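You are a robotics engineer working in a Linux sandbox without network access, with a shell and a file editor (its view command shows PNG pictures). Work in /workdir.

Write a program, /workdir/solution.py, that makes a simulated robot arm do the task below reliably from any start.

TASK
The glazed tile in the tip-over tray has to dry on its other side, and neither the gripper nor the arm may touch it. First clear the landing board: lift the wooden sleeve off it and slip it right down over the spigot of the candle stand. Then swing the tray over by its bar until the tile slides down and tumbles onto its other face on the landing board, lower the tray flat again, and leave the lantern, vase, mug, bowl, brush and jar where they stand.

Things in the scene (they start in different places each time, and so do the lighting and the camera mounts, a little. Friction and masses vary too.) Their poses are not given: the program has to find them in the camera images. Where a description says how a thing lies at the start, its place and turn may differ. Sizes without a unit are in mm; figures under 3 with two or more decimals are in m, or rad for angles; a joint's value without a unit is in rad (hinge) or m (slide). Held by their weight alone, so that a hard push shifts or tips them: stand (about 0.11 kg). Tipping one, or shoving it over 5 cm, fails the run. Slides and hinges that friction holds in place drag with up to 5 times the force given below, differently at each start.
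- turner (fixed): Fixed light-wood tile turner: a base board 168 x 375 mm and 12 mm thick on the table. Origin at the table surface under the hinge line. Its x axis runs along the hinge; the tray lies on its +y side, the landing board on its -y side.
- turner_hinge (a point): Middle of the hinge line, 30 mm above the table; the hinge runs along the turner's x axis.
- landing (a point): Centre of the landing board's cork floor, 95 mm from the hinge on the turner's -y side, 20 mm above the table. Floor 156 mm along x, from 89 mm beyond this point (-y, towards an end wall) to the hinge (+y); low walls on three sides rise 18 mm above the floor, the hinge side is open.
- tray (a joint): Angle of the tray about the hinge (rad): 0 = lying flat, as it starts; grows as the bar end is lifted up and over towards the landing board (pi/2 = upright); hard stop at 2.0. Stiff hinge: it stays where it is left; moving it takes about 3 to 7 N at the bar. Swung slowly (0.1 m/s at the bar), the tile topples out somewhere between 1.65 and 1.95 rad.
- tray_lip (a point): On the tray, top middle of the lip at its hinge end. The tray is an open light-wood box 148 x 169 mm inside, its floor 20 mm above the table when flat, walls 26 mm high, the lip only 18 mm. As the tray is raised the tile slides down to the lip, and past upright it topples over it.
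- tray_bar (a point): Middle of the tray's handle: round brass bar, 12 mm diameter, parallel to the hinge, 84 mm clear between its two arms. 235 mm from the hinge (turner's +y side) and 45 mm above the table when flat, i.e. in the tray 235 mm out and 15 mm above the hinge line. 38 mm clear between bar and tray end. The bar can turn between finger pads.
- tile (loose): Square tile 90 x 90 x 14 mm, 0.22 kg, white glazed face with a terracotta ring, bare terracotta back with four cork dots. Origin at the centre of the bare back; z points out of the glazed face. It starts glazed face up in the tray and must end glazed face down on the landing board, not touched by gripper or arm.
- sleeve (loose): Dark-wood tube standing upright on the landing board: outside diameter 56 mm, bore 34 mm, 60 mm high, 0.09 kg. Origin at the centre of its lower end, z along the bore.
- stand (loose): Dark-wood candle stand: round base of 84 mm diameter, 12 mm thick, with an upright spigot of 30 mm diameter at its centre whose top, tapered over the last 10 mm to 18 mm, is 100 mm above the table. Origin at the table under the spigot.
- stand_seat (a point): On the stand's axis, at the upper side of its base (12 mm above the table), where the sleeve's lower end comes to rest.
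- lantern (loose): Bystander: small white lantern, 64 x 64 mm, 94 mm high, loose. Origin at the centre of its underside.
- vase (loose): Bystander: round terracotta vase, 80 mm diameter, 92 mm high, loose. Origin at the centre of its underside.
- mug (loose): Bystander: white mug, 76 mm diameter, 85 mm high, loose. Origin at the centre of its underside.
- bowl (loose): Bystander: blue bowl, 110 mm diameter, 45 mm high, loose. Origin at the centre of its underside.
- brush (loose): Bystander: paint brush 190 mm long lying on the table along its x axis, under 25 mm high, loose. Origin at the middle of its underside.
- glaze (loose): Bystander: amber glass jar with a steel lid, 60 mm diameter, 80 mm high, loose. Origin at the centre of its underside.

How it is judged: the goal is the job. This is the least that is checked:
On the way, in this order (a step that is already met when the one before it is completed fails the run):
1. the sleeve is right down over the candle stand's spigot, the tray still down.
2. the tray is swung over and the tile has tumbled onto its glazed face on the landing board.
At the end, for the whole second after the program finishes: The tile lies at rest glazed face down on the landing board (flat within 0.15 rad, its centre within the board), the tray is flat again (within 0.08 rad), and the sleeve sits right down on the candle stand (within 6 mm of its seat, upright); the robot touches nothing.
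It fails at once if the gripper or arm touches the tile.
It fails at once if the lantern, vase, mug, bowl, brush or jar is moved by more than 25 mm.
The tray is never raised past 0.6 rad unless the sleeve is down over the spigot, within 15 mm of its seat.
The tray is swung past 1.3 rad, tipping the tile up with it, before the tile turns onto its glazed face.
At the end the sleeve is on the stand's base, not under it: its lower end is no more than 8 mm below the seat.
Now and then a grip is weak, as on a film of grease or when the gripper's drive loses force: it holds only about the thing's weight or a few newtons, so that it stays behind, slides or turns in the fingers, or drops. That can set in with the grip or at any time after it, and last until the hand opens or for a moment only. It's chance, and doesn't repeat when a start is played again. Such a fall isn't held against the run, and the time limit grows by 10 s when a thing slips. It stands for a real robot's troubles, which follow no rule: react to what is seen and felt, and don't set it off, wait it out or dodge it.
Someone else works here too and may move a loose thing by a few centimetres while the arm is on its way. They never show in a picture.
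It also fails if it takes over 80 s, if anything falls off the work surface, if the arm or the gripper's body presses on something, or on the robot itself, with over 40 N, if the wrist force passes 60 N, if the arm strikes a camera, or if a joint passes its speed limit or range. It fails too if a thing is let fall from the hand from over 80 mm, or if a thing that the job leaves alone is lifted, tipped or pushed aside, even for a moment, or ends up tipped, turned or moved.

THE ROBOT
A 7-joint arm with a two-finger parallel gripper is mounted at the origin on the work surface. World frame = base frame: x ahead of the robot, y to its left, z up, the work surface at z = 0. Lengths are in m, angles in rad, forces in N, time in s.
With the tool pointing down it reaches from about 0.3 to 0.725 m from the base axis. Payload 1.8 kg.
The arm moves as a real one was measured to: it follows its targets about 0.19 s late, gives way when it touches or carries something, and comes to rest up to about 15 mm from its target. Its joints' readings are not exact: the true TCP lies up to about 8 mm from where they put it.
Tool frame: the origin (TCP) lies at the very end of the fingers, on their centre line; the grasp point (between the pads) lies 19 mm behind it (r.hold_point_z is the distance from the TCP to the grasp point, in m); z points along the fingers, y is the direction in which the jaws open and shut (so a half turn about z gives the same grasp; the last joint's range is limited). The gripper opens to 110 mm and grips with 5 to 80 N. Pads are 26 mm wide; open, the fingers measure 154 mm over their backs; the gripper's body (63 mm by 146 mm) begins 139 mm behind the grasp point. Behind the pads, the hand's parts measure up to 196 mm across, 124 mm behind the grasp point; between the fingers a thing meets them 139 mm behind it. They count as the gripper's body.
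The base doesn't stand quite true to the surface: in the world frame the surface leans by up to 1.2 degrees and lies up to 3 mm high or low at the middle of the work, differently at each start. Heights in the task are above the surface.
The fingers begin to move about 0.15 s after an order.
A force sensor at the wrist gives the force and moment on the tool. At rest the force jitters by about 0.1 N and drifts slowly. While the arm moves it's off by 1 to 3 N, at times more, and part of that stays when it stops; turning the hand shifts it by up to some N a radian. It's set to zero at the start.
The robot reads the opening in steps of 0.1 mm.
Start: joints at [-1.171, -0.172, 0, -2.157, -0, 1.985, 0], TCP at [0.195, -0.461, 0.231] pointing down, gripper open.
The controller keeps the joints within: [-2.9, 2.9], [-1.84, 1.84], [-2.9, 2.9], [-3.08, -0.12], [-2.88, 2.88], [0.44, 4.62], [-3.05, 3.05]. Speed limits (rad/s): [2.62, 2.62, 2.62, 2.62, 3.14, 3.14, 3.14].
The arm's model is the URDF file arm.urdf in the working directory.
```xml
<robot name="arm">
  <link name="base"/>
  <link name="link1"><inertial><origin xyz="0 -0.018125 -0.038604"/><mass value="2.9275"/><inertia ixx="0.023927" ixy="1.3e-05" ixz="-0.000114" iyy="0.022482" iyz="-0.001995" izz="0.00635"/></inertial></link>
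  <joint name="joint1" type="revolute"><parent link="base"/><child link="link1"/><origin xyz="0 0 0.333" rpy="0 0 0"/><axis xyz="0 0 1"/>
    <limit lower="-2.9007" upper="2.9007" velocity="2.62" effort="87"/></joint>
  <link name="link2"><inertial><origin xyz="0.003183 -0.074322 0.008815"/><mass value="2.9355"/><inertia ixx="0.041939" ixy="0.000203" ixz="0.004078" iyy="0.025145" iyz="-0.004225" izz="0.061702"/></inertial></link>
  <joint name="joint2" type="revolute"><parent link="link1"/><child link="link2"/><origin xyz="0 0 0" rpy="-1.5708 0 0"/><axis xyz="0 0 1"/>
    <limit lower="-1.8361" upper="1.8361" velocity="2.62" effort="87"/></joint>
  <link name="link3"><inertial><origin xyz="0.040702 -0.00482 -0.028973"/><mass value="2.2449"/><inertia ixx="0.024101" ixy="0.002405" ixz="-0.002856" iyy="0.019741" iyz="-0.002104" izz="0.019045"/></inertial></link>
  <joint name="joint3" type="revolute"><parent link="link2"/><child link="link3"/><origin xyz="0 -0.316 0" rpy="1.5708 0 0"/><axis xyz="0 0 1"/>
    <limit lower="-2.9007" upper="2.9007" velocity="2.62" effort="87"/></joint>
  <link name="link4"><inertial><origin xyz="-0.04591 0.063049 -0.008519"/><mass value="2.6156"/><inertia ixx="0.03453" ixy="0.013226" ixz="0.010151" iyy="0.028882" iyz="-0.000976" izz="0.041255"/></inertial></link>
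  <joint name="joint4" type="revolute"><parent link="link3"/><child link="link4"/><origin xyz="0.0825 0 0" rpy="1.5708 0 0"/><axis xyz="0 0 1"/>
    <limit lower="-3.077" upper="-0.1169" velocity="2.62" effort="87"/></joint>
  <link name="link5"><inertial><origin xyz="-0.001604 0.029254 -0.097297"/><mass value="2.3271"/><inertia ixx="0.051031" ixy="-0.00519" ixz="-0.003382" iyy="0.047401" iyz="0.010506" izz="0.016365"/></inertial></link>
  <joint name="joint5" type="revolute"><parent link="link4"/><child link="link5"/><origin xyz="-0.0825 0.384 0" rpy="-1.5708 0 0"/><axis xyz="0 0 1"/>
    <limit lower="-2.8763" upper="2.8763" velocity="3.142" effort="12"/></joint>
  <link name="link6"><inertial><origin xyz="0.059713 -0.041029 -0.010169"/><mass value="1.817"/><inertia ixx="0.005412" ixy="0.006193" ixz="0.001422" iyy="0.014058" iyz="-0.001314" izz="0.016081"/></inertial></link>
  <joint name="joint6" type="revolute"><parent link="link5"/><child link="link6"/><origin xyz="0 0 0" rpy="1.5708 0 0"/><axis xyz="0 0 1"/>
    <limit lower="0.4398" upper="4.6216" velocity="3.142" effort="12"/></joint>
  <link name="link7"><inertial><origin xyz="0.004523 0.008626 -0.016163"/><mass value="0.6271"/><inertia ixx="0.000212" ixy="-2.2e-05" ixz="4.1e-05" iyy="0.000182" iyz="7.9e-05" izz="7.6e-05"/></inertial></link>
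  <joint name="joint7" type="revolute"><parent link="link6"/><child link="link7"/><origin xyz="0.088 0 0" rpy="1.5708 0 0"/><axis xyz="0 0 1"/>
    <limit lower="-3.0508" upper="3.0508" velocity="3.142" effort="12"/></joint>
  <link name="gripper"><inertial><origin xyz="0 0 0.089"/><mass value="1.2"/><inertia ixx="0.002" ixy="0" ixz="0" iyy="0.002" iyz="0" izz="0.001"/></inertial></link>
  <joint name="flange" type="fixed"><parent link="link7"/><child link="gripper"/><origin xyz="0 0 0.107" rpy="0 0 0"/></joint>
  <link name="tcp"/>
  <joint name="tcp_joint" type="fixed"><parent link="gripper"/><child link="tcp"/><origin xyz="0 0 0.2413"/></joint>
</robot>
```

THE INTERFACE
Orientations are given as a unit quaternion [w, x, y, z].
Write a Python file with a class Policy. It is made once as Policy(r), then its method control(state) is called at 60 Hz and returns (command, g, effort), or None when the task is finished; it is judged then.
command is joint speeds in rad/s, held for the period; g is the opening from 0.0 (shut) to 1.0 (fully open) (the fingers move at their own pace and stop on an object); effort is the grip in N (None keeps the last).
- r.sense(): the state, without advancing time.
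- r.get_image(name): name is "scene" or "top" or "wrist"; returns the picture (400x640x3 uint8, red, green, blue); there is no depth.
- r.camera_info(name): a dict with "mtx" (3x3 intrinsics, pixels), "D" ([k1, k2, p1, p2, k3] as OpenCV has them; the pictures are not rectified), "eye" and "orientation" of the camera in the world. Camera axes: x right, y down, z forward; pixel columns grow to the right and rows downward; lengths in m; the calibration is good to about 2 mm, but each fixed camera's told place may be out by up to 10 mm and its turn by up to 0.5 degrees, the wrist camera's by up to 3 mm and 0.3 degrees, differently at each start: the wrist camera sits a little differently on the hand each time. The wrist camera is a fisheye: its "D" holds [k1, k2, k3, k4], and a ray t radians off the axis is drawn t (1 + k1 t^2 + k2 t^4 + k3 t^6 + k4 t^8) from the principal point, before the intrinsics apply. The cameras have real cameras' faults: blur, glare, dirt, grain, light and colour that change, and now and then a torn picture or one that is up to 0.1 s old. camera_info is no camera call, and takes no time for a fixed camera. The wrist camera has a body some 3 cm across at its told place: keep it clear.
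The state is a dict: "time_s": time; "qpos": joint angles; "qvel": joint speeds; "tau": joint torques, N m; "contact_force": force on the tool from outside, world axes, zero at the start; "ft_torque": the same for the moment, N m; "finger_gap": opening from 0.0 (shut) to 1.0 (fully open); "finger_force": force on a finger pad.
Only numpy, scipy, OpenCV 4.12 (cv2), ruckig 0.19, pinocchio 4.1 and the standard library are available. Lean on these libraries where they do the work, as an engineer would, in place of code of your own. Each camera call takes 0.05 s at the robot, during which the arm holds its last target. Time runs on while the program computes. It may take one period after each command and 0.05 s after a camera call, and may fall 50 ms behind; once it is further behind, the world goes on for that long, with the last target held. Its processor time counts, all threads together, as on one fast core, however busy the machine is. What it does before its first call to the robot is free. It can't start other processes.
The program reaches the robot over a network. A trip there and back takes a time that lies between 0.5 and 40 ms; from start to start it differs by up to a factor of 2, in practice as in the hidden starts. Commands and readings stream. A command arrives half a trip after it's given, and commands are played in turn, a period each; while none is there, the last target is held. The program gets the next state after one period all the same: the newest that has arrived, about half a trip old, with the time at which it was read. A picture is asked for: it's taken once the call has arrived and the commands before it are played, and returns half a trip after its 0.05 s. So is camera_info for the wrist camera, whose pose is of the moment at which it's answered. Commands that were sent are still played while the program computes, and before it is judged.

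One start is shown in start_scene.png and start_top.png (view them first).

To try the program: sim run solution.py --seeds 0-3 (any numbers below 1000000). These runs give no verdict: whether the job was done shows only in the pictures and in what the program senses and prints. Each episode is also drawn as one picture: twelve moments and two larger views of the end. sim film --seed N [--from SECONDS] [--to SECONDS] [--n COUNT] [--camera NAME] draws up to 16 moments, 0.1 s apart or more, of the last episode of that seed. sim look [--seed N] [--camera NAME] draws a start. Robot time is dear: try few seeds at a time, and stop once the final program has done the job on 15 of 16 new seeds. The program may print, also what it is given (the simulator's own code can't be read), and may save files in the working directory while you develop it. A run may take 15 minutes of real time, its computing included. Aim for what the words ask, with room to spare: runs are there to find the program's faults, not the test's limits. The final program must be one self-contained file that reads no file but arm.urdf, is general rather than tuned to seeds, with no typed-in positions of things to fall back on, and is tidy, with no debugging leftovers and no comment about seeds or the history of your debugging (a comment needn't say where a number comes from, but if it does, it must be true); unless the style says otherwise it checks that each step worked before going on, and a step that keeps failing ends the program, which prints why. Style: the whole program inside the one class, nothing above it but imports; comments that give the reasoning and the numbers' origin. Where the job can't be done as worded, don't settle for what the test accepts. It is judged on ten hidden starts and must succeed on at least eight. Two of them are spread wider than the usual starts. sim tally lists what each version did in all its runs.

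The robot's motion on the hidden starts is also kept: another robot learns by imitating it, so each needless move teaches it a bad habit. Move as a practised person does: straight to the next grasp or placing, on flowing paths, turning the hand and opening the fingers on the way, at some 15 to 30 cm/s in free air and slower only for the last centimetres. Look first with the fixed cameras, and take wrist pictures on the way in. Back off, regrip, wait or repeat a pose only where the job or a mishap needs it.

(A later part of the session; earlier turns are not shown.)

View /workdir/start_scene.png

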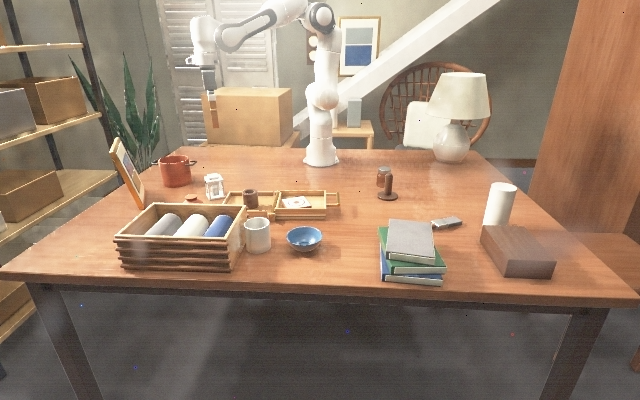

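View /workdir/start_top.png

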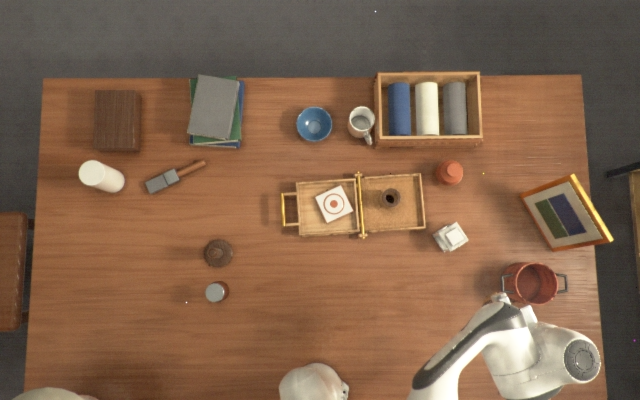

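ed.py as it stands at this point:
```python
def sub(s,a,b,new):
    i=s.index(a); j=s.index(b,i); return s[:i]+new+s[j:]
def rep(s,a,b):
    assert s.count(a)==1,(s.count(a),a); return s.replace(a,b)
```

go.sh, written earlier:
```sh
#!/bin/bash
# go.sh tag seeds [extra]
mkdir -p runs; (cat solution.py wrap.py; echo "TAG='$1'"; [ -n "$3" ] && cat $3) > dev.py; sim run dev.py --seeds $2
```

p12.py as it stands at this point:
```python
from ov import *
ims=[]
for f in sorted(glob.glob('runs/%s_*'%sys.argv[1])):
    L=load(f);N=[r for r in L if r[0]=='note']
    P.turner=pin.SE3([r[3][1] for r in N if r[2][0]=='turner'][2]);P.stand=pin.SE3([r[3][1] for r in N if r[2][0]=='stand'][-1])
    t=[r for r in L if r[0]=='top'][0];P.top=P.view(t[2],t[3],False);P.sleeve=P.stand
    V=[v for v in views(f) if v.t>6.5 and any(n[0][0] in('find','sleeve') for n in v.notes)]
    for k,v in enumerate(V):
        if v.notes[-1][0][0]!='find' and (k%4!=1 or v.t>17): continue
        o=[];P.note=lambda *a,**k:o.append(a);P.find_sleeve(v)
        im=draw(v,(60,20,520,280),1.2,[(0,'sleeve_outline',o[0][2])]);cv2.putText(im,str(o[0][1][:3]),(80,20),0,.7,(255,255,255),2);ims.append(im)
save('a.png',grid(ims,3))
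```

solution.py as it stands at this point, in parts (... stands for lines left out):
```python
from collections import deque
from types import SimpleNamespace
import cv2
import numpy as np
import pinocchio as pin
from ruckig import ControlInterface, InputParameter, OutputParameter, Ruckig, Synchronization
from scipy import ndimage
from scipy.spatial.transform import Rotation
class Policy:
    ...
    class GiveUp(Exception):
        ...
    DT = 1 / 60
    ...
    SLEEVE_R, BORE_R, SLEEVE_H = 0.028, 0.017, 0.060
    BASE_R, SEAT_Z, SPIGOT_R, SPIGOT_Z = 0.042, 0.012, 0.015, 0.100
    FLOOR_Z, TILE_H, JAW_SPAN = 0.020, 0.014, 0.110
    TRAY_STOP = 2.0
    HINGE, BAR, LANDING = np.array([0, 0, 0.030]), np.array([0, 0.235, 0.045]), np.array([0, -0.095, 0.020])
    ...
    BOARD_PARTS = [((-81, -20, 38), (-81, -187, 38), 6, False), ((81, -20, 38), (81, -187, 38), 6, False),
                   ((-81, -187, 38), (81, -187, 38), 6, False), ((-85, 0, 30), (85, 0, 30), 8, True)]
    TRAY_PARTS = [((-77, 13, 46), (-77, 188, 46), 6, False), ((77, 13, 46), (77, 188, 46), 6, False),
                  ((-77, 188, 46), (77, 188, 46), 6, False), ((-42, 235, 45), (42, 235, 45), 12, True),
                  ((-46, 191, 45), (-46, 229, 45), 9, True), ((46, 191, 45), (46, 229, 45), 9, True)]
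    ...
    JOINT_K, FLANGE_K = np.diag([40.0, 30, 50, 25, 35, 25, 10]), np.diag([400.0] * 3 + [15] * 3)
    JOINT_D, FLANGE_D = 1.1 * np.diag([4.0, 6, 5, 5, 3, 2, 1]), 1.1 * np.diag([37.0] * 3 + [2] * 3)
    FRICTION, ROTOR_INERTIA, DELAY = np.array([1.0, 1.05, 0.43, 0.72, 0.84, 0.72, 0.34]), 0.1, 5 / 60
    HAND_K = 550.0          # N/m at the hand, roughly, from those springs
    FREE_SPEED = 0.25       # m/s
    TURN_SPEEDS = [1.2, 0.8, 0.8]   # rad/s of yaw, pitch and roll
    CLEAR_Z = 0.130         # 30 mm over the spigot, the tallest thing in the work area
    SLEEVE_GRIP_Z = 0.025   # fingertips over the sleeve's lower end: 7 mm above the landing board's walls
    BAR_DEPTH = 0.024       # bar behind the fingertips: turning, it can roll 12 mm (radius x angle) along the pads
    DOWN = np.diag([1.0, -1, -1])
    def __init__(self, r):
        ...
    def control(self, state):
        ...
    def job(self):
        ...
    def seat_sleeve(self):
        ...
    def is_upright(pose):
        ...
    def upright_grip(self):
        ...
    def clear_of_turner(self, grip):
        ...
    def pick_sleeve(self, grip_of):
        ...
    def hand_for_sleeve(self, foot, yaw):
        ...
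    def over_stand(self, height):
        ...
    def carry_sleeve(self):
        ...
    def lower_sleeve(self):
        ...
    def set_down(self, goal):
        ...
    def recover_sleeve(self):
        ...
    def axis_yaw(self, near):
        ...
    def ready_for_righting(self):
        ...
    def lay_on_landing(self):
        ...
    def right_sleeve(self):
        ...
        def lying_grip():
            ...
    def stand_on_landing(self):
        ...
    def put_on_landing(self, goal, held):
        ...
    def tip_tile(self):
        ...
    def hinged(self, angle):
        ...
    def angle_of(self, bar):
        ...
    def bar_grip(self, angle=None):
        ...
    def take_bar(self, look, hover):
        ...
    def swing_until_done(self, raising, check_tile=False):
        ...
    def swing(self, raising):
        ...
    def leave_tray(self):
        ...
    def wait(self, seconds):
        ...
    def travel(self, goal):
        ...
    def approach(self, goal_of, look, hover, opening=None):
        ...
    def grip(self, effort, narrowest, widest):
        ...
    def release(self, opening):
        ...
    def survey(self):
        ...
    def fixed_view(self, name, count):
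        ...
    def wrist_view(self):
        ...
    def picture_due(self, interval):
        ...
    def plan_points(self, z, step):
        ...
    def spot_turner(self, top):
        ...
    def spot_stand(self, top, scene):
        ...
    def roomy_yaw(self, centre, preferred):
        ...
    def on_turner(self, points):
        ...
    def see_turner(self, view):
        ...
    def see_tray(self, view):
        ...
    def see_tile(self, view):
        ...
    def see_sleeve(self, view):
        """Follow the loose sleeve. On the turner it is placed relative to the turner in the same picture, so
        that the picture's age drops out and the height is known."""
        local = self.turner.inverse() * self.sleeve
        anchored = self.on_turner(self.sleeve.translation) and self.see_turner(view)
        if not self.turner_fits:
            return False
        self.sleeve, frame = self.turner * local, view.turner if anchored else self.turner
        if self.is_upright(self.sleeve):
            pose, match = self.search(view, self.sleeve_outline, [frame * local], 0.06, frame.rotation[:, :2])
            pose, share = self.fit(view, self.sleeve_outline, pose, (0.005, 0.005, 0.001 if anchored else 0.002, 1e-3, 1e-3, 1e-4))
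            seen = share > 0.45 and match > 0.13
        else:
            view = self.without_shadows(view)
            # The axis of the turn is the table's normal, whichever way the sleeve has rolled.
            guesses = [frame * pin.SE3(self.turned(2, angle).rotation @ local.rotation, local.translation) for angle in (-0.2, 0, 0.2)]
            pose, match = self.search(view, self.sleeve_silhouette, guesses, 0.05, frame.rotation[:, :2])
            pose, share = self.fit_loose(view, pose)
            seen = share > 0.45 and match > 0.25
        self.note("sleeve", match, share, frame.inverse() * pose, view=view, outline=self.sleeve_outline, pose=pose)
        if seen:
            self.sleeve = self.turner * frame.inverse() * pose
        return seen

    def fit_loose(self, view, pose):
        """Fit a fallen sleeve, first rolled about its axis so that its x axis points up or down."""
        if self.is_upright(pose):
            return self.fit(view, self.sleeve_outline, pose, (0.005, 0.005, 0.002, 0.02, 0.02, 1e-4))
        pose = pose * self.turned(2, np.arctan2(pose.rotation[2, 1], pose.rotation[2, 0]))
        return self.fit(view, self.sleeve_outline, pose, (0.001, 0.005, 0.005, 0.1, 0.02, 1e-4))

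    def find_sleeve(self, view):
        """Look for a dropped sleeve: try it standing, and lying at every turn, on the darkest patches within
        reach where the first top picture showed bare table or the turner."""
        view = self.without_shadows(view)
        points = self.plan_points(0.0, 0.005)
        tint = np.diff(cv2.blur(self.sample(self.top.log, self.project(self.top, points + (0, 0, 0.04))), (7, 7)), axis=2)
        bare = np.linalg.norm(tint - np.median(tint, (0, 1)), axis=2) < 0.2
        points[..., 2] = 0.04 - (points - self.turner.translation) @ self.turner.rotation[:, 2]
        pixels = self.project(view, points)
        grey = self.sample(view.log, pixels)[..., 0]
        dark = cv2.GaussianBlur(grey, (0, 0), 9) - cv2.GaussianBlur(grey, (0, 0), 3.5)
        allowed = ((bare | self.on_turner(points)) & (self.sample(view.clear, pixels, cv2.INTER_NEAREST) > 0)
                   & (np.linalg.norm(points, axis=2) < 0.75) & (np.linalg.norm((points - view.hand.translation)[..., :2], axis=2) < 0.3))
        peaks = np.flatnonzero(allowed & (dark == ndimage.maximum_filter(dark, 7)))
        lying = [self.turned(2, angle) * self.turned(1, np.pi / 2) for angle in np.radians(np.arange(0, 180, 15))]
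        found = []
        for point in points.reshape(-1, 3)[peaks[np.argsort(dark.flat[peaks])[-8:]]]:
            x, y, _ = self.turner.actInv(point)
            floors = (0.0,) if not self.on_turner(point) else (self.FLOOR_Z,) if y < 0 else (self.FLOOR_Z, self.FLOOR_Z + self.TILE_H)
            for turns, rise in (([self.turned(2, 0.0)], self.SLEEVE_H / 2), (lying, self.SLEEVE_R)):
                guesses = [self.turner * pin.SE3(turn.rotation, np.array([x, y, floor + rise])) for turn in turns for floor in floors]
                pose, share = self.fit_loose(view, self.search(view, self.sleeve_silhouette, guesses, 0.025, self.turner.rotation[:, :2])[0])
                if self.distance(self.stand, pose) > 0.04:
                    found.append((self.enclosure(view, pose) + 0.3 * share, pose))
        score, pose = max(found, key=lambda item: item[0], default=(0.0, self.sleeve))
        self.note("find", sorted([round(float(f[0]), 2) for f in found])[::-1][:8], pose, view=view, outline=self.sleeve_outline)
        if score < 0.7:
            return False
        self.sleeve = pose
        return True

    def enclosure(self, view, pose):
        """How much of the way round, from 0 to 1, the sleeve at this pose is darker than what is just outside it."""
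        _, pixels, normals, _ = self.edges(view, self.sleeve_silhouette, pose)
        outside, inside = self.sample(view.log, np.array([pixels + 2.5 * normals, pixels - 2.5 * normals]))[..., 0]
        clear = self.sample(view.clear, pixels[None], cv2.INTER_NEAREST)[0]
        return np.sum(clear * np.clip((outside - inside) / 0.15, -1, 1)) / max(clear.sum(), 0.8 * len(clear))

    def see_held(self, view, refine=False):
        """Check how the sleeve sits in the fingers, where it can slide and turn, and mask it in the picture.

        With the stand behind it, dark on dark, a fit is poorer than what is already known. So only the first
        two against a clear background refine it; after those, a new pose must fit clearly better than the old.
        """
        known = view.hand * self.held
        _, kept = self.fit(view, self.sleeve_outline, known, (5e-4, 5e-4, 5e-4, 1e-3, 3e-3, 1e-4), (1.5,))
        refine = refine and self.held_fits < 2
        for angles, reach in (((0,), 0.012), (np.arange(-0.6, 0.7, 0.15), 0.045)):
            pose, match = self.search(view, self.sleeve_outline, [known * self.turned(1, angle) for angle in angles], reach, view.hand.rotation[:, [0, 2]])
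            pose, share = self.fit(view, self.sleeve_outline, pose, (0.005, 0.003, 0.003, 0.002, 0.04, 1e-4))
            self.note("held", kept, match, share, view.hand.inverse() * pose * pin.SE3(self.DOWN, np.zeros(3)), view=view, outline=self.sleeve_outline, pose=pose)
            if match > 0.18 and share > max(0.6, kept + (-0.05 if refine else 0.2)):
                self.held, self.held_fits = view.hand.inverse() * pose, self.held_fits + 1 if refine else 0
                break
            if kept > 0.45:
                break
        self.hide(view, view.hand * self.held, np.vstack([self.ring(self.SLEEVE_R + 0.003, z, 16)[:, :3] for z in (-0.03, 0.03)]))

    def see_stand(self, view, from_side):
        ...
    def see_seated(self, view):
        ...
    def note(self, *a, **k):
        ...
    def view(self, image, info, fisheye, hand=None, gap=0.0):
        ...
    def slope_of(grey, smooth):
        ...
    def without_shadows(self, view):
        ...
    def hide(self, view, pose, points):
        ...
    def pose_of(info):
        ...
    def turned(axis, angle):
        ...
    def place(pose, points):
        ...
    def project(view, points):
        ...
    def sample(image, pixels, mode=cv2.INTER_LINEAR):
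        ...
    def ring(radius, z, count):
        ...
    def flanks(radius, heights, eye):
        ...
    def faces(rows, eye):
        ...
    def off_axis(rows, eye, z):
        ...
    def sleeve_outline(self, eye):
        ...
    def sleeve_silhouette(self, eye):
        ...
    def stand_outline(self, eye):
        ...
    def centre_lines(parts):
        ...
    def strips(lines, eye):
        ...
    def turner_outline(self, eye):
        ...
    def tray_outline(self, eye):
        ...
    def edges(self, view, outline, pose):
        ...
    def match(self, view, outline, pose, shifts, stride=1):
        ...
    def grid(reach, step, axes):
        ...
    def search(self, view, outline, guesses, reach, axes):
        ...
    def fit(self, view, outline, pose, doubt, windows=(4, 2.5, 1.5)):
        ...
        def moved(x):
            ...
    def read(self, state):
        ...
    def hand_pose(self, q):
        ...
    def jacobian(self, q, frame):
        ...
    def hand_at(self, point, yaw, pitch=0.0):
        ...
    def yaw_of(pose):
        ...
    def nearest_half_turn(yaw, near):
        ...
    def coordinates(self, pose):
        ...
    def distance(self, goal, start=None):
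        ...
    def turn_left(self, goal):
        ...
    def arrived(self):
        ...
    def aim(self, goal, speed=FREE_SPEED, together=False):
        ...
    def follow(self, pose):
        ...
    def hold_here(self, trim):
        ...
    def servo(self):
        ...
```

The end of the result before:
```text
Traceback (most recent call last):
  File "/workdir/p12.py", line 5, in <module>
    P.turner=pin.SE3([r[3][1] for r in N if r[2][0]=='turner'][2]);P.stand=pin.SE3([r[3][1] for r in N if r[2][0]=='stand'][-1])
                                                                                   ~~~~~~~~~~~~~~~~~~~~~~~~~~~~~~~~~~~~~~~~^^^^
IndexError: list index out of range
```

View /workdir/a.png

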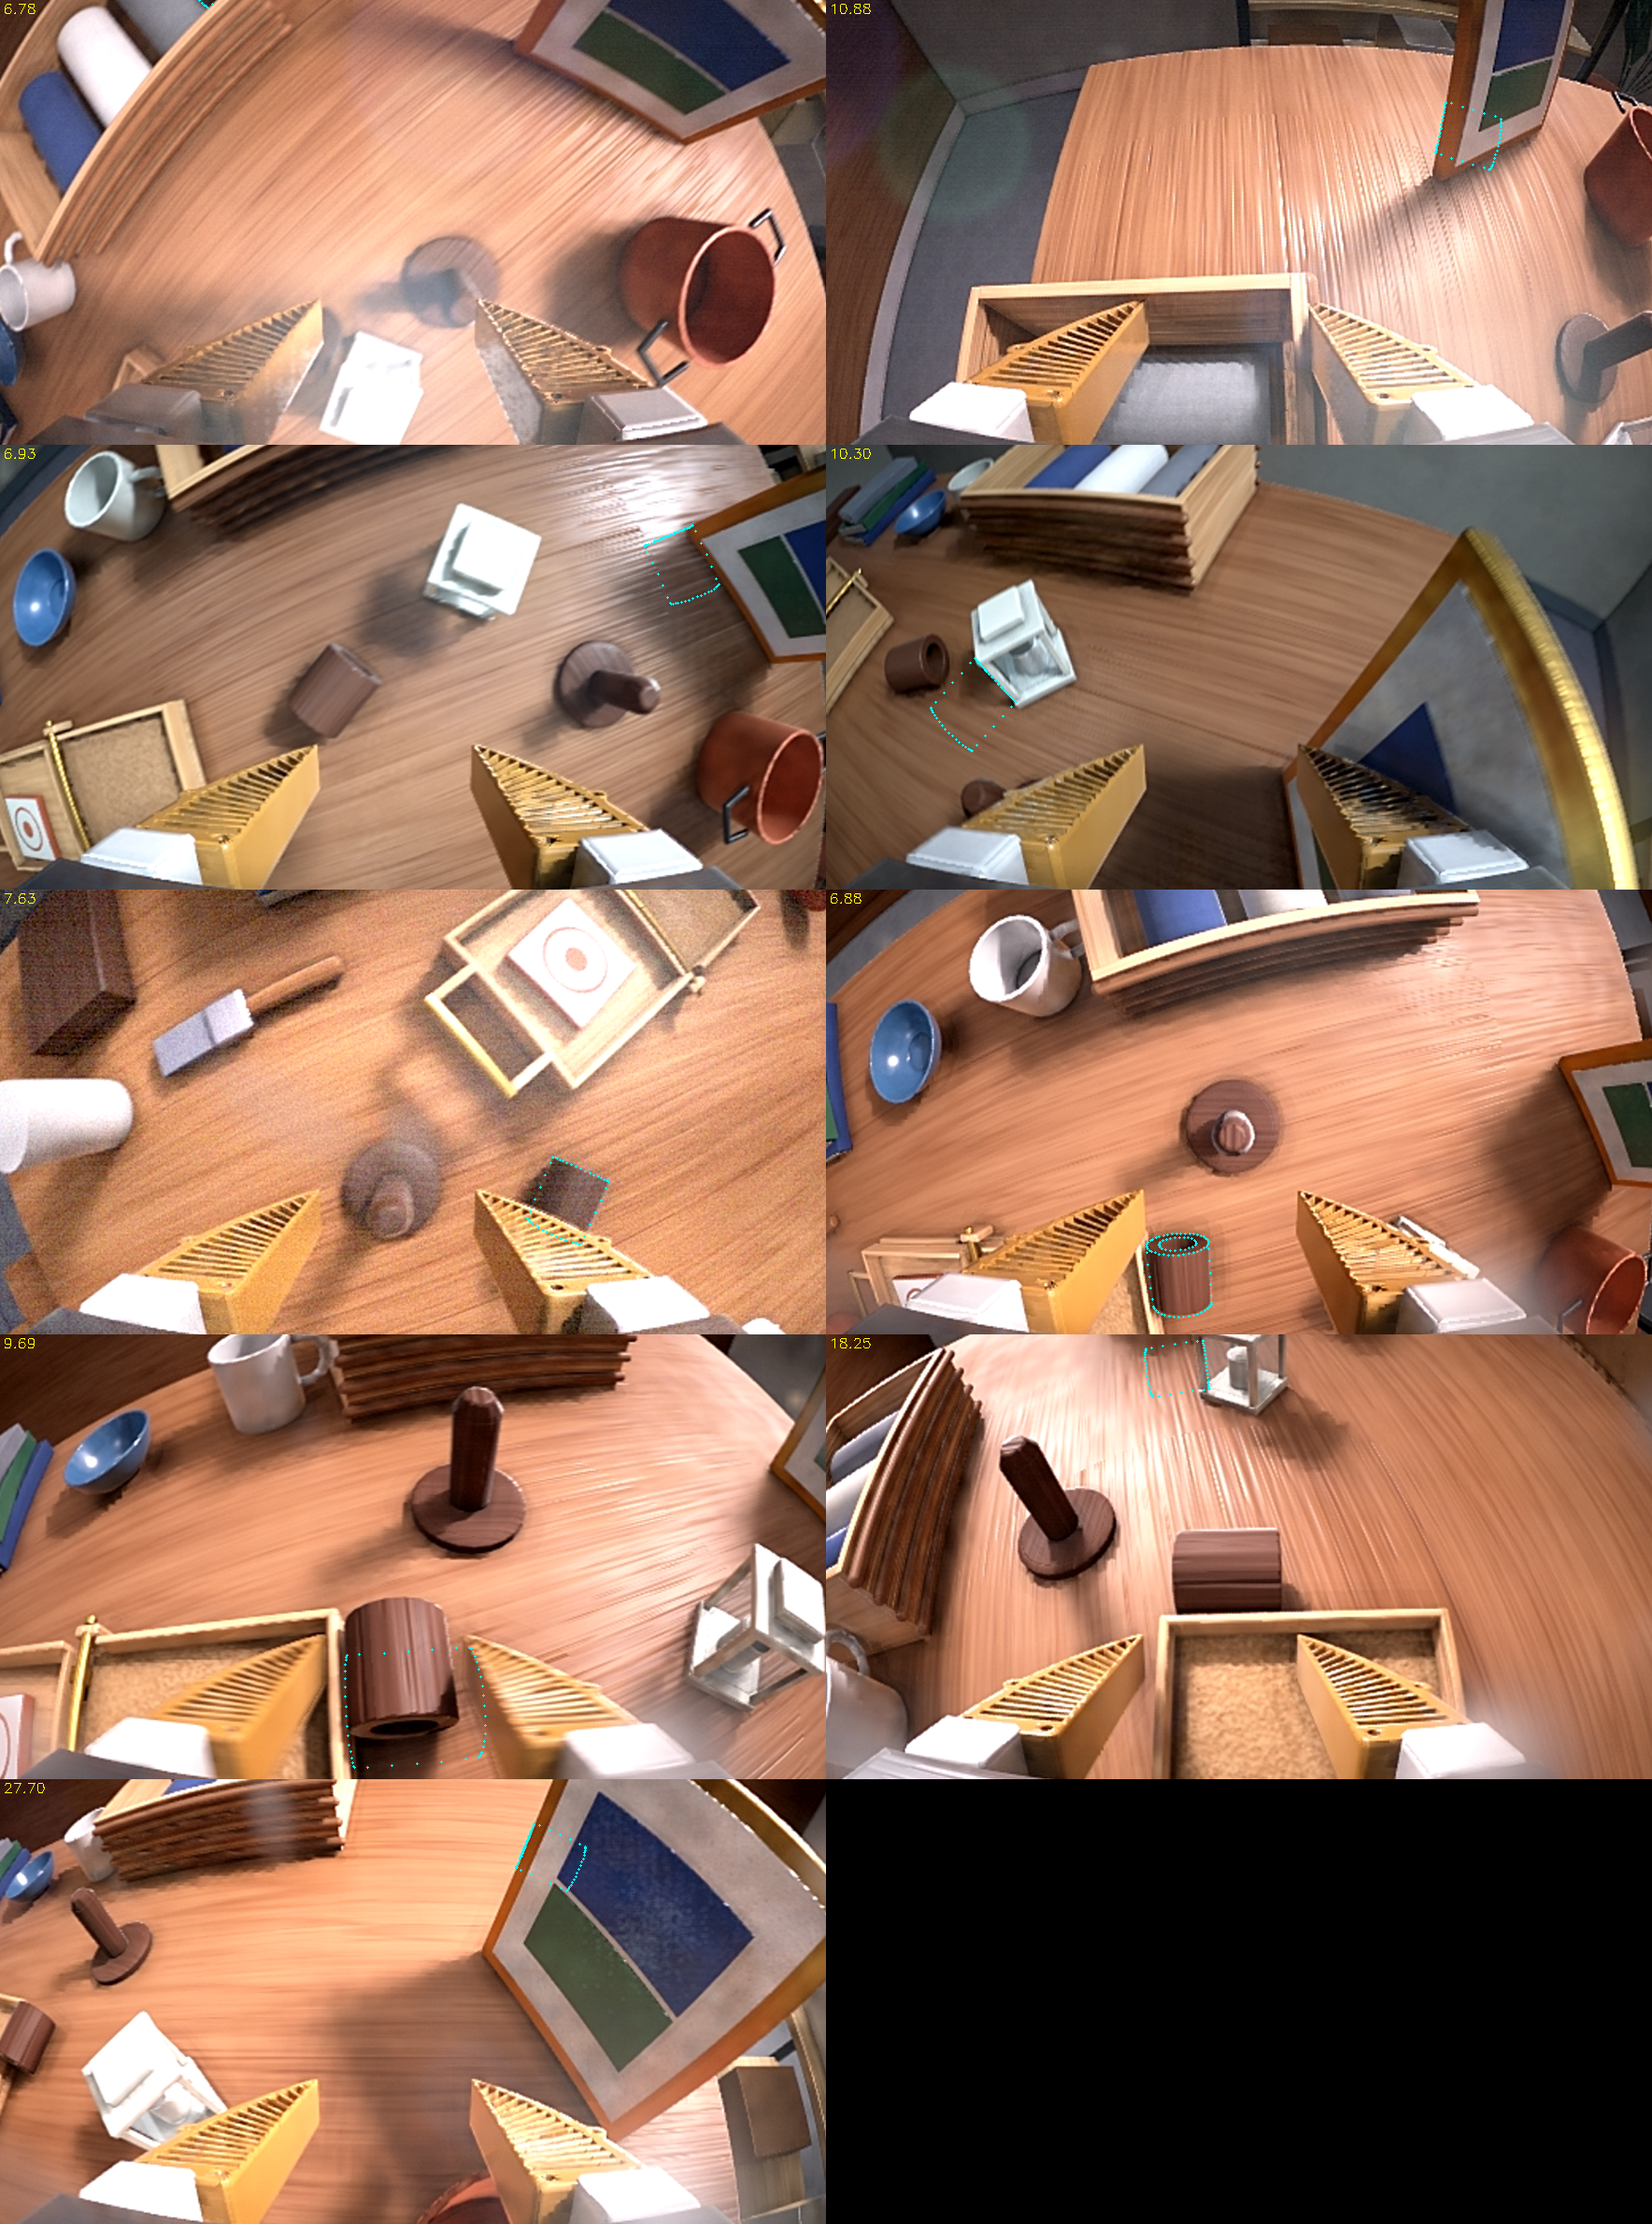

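```bash
cd /workdir; sed -i "s/P.stand=pin.SE3(\[r\[3\]\[1\] for r in N if r\[2\]\[0\]=='stand'\]\[-1\])/P.stand=pin.SE3([r[3][1] for r in N if r[2][0]=='seat'][0])/" p12.py; python p12.py dSB && python -c "
import cv2; i=cv2.imread('a.png'); cv2.imwrite('a.png',cv2.resize(i,None,fx=.75,fy=.75,interpolation=cv2.INTER_AREA))"
```

View /workdir/a.png

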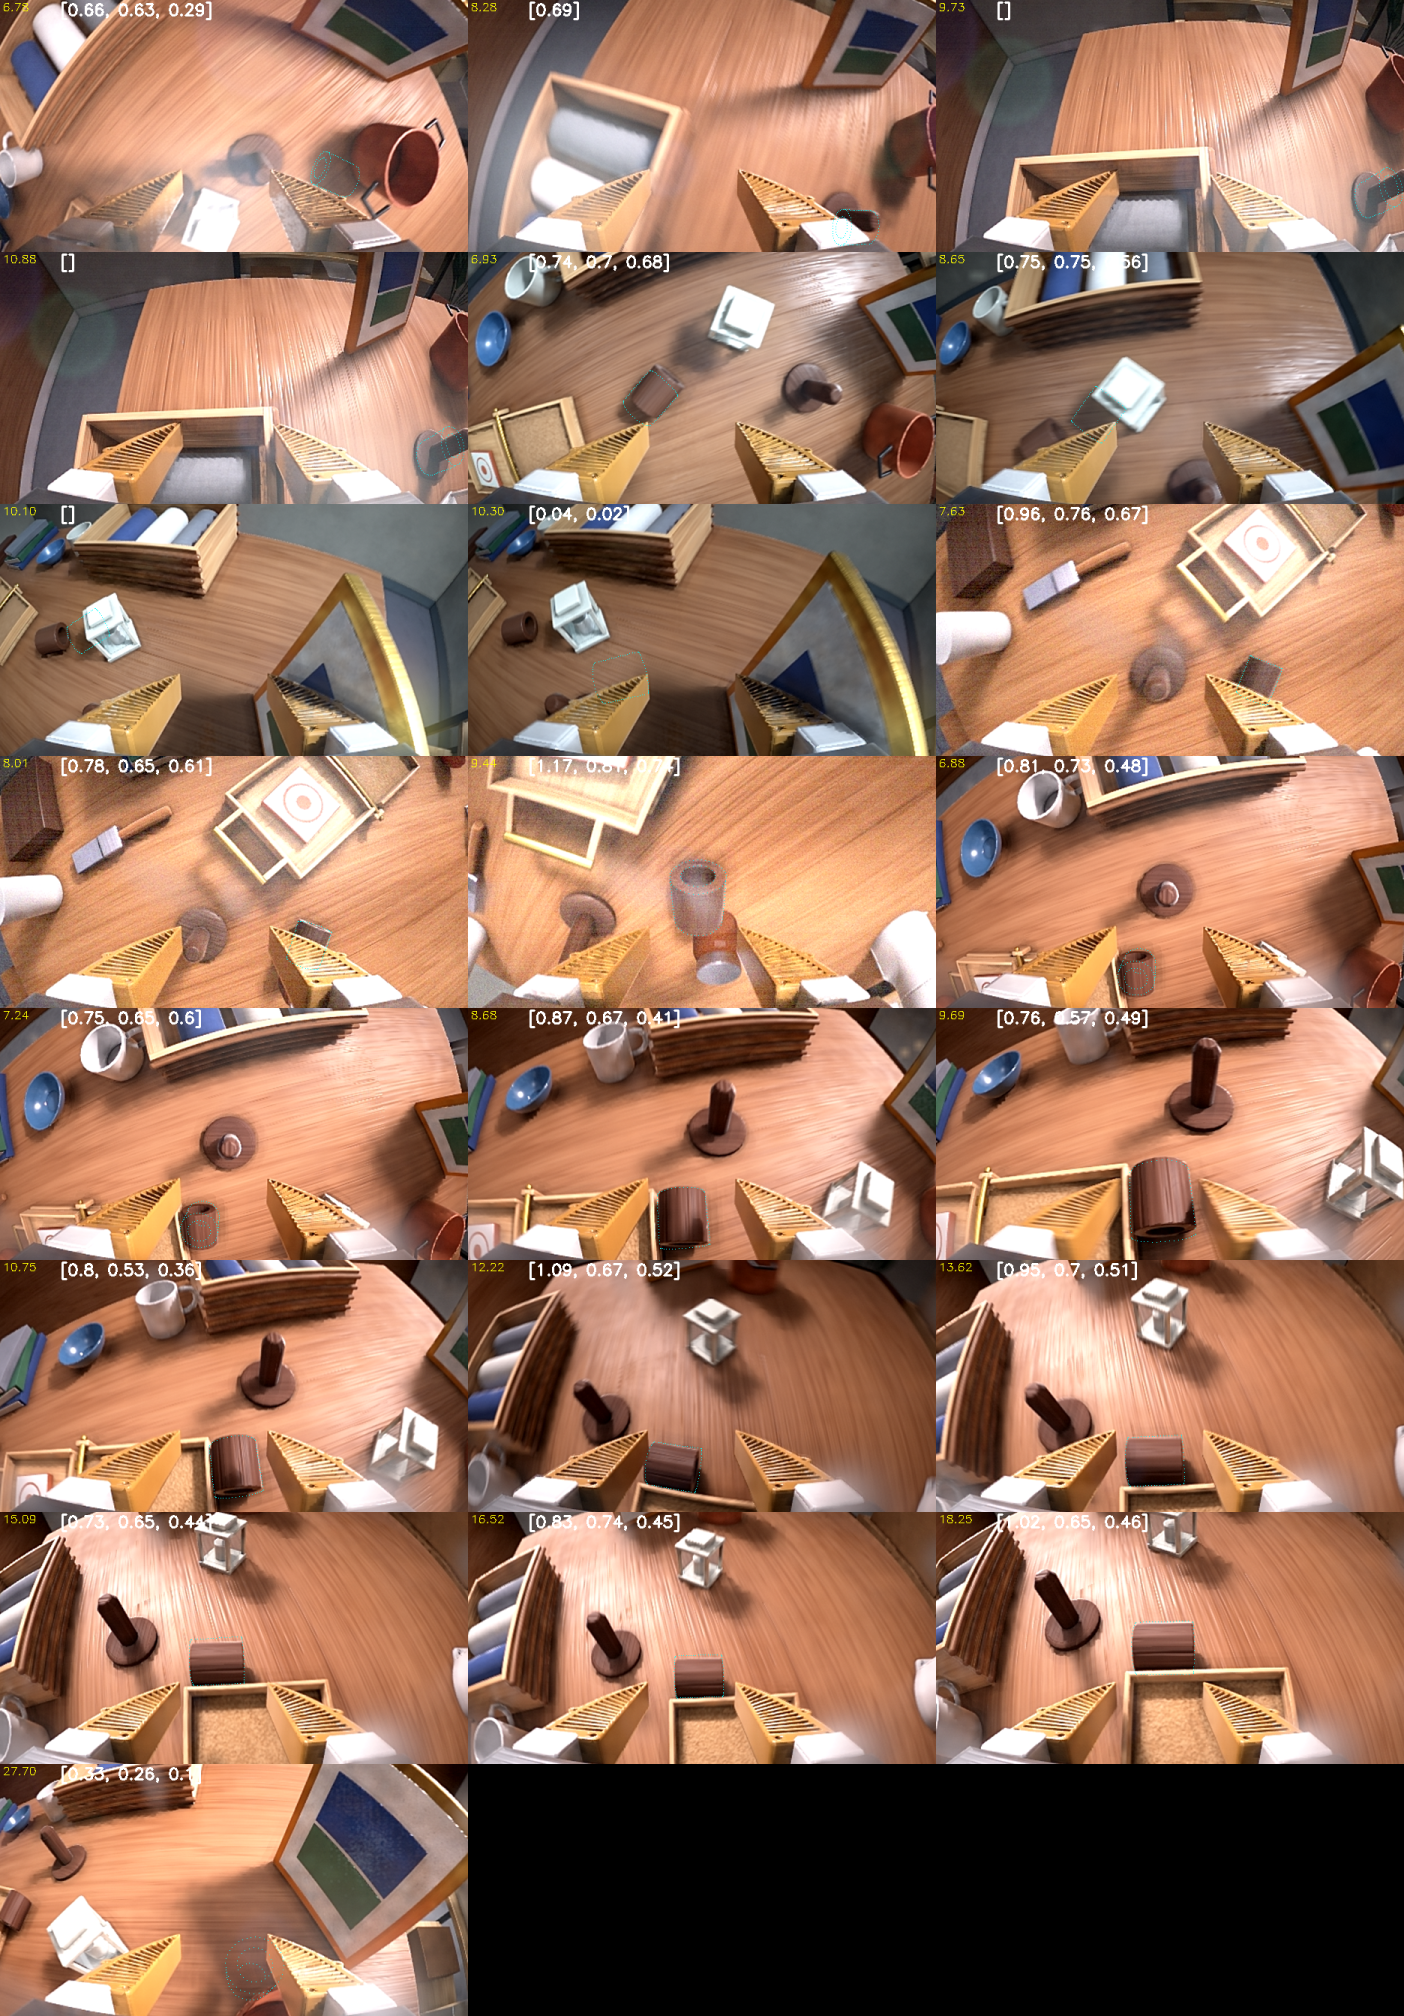

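```bash
cd /workdir; python - <<'E'
from ed import *
s=open('solution.py').read()
s=sub(s,"    def find_sleeve","    def enclosure",'''    def find_sleeve(self, view):
        """Look for a dropped sleeve: try it standing, and lying at every turn, on the darkest patches within reach.
        The first top picture tells which of them are other things or their shadows."""
        def darkness(source, pixels):
            grey = self.sample(source.log, pixels)[..., 0]
            return cv2.GaussianBlur(grey, (0, 0), 9) - cv2.GaussianBlur(grey, (0, 0), 3.5)

        shadowless, points = self.without_shadows(view), self.plan_points(0.02, 0.005)
        pixels, off_turner = self.project(self.top, points), ~self.on_turner(points)
        tint = np.diff(cv2.blur(self.sample(self.top.log, pixels), (7, 7)), axis=2)
        taken = off_turner & (np.linalg.norm(tint - np.median(tint, (0, 1)), axis=2) > 0.2)
        was_dark = off_turner * np.clip(ndimage.maximum_filter(darkness(self.top, pixels), 5) / 0.15, 0, 1)

        points[..., 2] = 0.04 - (points - self.turner.translation)[..., :2] @ self.turner.rotation[:2, 2] + self.turner.translation[2]
        pixels = self.project(view, points)
        dark = darkness(shadowless, pixels)
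        peaks = np.flatnonzero((dark == ndimage.maximum_filter(dark, 7)) & ~taken & (self.sample(view.clear, pixels, cv2.INTER_NEAREST) > 0)
                               & (np.linalg.norm(points, axis=2) < 0.75) & (np.linalg.norm((points - view.hand.translation)[..., :2], axis=2) < 0.3))
        lying = [self.turned(2, angle) * self.turned(1, np.pi / 2) for angle in np.radians(np.arange(0, 180, 15))]
        found = []
        for peak in peaks[np.argsort(dark.flat[peaks])[-8:]]:
            x, y, _ = self.turner.actInv(points.reshape(-1, 3)[peak])
            floors = (0.0,) if off_turner.flat[peak] else (self.FLOOR_Z,) if y < 0 else (self.FLOOR_Z, self.FLOOR_Z + self.TILE_H)
            for turns, rise in (([self.turned(2, 0.0)], self.SLEEVE_H / 2), (lying, self.SLEEVE_R)):
                guesses = [self.turner * pin.SE3(turn.rotation, np.array([x, y, floor + rise])) for turn in turns for floor in floors]
                pose, score = self.fit_fallen(view, shadowless, guesses, 0.025)
                if self.distance(self.stand, pose) > 0.04:
                    found.append((score - 0.3 * was_dark.flat[peak], pose))
        score, pose = max(found, key=lambda item: item[0], default=(0.0, self.sleeve))
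        self.note("find", [("U" if self.is_upright(f[1]) else "L") + "%.2f" % f[0] for f in sorted(found, key=lambda i: -i[0])][:4], pose, view=view, outline=self.sleeve_outline)
        if score < 0.85:
            return False
        self.sleeve = pose
        return True

''')
s=sub(s,"    def fit_loose","    def find_sleeve",'''    def fit_fallen(self, view, shadowless, guesses, reach):
        """Fit a fallen sleeve. Its score, about 1 or more for the real one, is mostly for being darker than its
        surroundings all the way round, since straight edges that fit a part of its outline are everywhere."""
        pose, _ = self.search(shadowless, self.sleeve_silhouette, guesses, reach, self.turner.rotation[:, :2])
        doubt = (0.005, 0.005, 0.002, 0.02, 0.02, 1e-4)
        if not self.is_upright(pose):
            # Rolled about its axis so that x points up, where there is least doubt.
            pose, doubt = pose * self.turned(2, np.arctan2(pose.rotation[2, 1], pose.rotation[2, 0])), (0.001, 0.005, 0.005, 0.1, 0.02, 1e-4)
        pose, _ = self.fit(shadowless, self.sleeve_outline, pose, doubt, (4, 2.5))
        pose, share = self.fit(view, self.sleeve_outline, pose, np.multiply(doubt, 0.4), (1.5, 1.5))
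        _, pixels, normals, _ = self.edges(view, self.sleeve_silhouette, pose)
        outside, inside = self.sample(shadowless.log, np.array([pixels + 2.5 * normals, pixels - 2.5 * normals]))[..., 0]
        clear = self.sample(view.clear, pixels[None], cv2.INTER_NEAREST)[0]
        enclosed = np.sum(clear * np.clip((outside - inside) / 0.15, -1, 1)) / max(clear.sum(), 0.8 * len(clear))
        return pose, enclosed + 0.3 * share + self.match(view, self.sleeve_outline, pose, np.zeros((1, 3)))[0]

''')
s=sub(s,"    def enclosure","    def see_held","")
s=sub(s,"            view = self.without_shadows(view)\n            # The axis","        self.note(\"sleeve\"",'''            guesses = [frame * pin.SE3(self.turned(2, angle).rotation @ local.rotation, local.translation) for angle in (-0.2, 0, 0.2)]
            pose, match = self.fit_fallen(view, self.without_shadows(view), guesses, 0.05)
            seen = share = match > 0.75
''')
open('solution.py','w').write(s)
E
sed -i "s/ims.append(im)/ims.append(im);print('%.2f'%v.t,o[0][1],(o[0][2].translation*1e3).round())/" p12.py; python p12.py dSB;  ./go.sh eSB 6-9 inj.py
```

```text
6.78 ['L0.49', 'U0.39', 'L0.39', 'U0.28'] [ 343. -537.   32.]
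8.28 ['L0.86'] [ 417. -442.   32.]
9.73 [] [ 417. -442.   32.]
10.88 [] [ 417. -442.   32.]
6.93 ['L0.99', 'L0.93', 'L0.92', 'L0.72'] [ 531. -228.   29.]
8.65 ['L0.90', 'L0.65', 'U0.46', 'U0.24'] [ 533. -244.   29.]
10.10 [] [ 533. -244.   29.]
10.30 ['U-0.07', 'L-0.19'] [ 521. -513.   28.]
7.63 ['L1.25', 'U1.12', 'L0.44', 'U0.38'] [380. 228.  31.]
8.01 ['L0.87', 'U0.53', 'L0.45', 'L0.38'] [369. 217.  32.]
9.44 ['L1.50', 'U0.86', 'L0.56', 'U0.45'] [374. 222.  33.]
6.88 ['L1.49', 'U0.97', 'U0.28', 'L0.18'] [ 479. -171.   33.]
7.24 ['L1.40', 'U0.88', 'L0.33', 'U0.33'] [ 479. -171.   33.]
8.68 ['L1.47', 'U0.71', 'L0.20', 'U0.18'] [ 477. -165.   33.]
9.69 ['L1.10', 'L0.54', 'U0.43', 'U0.40'] [ 471. -161.   33.]
10.75 ['L1.35', 'U0.47', 'L0.30', 'U0.28'] [ 477. -162.   33.]
12.22 ['L1.45', 'L0.50', 'U0.47', 'L0.42'] [ 477. -162.   33.]
13.62 ['L1.34', 'L0.50', 'L0.45', 'L0.37'] [ 479. -164.   32.]
15.09 ['L1.04', 'L0.42', 'L0.34', 'U0.32'] [ 479. -168.   33.]
16.52 ['L1.18', 'L0.36', 'L0.31', 'U0.20'] [ 479. -168.   33.]
18.25 ['L1.06', 'L0.47', 'L0.43', 'L0.42'] [ 479. -163.   32.]
27.70 ['U0.27', 'L0.25', 'U0.15', 'L0.07'] [ 412. -370.   41.]
seed 6: stopped at 27.70 s: the program stopped with an error, or used up its computing time (27.7 s, 0.46 s of it while the program computed)
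  peaks (forces smoothed over 0.04 s; joint_speed as a share of its limit): {'wrist_N': 11.93, 'joint_speed': 0.56}
  printed:
    Traceback (most recent call last):
      File "/workdir/dev.py", line 1117, in control
        o = super().control(st)
      File "/workdir/dev.py", line 1108, in control
        o = super().control(st)
      File "/workdir/dev.py", line 93, in control
        return self.servo(), self.opening / self.JAW_SPAN, self.effort
               ~~~~~~~~~~^^
      File "/workdir/dev.py", line 1039, in servo
        self.otg.update(self.path, self.path_out)
        ~~~~~~~~~~~~~~~^^^^^^^^^^^^^^^^^^^^^^^^^^
    ruckig.RuckigError: 
    [ruckig] error in step 2 in dof: 1 for t sync: 1.024034 input: 
    inp.current_position = [0.5150589243035067, 0.2049754162866242, 0.1849149531761724, 0.5196922483219661, -0.01766914032800301, 0.003327197665199879]
    inp.current_velocity = [-0.08387005448241035, 0.2096704784962641, 0.006094589460928889, -1.2, -0.007183274532934793, -0.001249876538265152]
    inp.current_acceleration = [0.2, -0.05982472711865455, 0.1171451481876086, 0, 0, 0]
    inp.target_position = [0.4548505085861533, 0.3617441618263831, 0.1856555158383467, -0.349148108134488, -0.02483253154868903, 0.002061255410587215]
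    inp.target_velocity = [0, 0, 0, 0, 0, 0]
    inp.target_acceleration = [0, 0, 0, 0, 0, 0]
    inp.max_velocity = [0.1, 0.2333795892472247, 0.25, 1.2, 0.8, 0.8]
    inp.max_acceleration = [0.6, 0.6, 0.6, 3, 2, 2]
    inp.max_jerk = [3, 3, 3, 15, 10, 10]
    inp.max_position = [inf, inf, inf, inf, inf, inf]
    inp.min_position = [-inf, -inf, -inf, -inf, -inf, -inf]
    
    runs/eSB_1799219790711144286.pkl
    inject 0.555025396984384 1.8367372319537192 1.5263897297861122
seed 7: ran (46.46 s, 1.68 s of it while the program computed)
  peaks (forces smoothed over 0.04 s; joint_speed as a share of its limit): {'wrist_N': 2.59, 'joint_speed': 0.37}
  printed:
    runs/eSB_1799219791570065370.pkl
    inject 0.27338593523221727 1.0140648149709193 0.634400668233425
    Stopped at 44.9 s: the sleeve kept slipping or being missed
seed 8: stopped at 37.05 s: the program stopped with an error, or used up its computing time (37.05 s, 1.25 s of it while the program computed)
  peaks (forces smoothed over 0.04 s; joint_speed as a share of its limit): {'wrist_N': 13.49, 'joint_speed': 0.51}; upsets: ['stand was moved 16 mm at 5.5 s']
  printed:
    Traceback (most recent call last):
      File "/workdir/dev.py", line 1117, in control
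        o = super().control(st)
      File "/workdir/dev.py", line 1108, in control
        o = super().control(st)
      File "/workdir/dev.py", line 93, in control
        return self.servo(), self.opening / self.JAW_SPAN, self.effort
               ~~~~~~~~~~^^
      File "/workdir/dev.py", line 1039, in servo
        self.otg.update(self.path, self.path_out)
        ~~~~~~~~~~~~~~~^^^^^^^^^^^^^^^^^^^^^^^^^^
    ruckig.RuckigError: 
    [ruckig] error in step 1, dof: 2 input: 
    inp.current_position = [0.4552407967919322, -0.05280589830408848, 0.09761991972903866, 1.353318293303934, 0.9525461076934503, -0.0004138170705185659]
    inp.current_velocity = [-0.002873013812514947, -0.01081286470325277, 1.670477943807622e-52, 0.01130454968871562, 0.4252458352869073, 0.0001607359849435262]
    inp.current_acceleration = [0, 0, 0, 0, -2, 0]
    inp.target_position = [0.45443153587606, -0.05553708944768623, 0.04961991972903865, 1.356542017100337, 1.001087946133998, -0.0003642117389191905]
    inp.target_velocity = [0, 0, 0, 0, 0, 0]
    inp.target_acceleration = [0, 0, 0, 0, 0, 0]
    inp.max_velocity = [0.06, 0.1438093499208957, 0.15, 1.2, 0.8, 0.8]
    inp.max_acceleration = [0.6, 0.6, 0.6, 3, 2, 2]
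    inp.max_jerk = [3, 3, 3, 15, 10, 10]
    inp.max_position = [inf, inf, inf, inf, inf, inf]
    inp.min_position = [-inf, -inf, -inf, -inf, -inf, -inf]
    
    runs/eSB_1799219791254883753.pkl
    inject 0.532251638670951 1.6210218461005168 0.4310816641639982
seed 9: ran (31.28 s, 0.41 s of it while the program computed)
  peaks (forces smoothed over 0.04 s; joint_speed as a share of its limit): {'wrist_N': 16.79, 'joint_speed': 0.26}; upsets: ['stand was moved 22 mm at 5.9 s']
  printed:
    runs/eSB_1799219790880840465.pkl
    inject 0.45894663692054033 0.17194197549629192 0.37432958349317225
seed 6 drawn, picture: /workdir/pics/film_39_6.png
seed 7 drawn, picture: /workdir/pics/film_39_7.png
seed 8 drawn, picture: /workdir/pics/film_39_8.png
seed 9 drawn, picture: /workdir/pics/film_39_9.png
4 run
```

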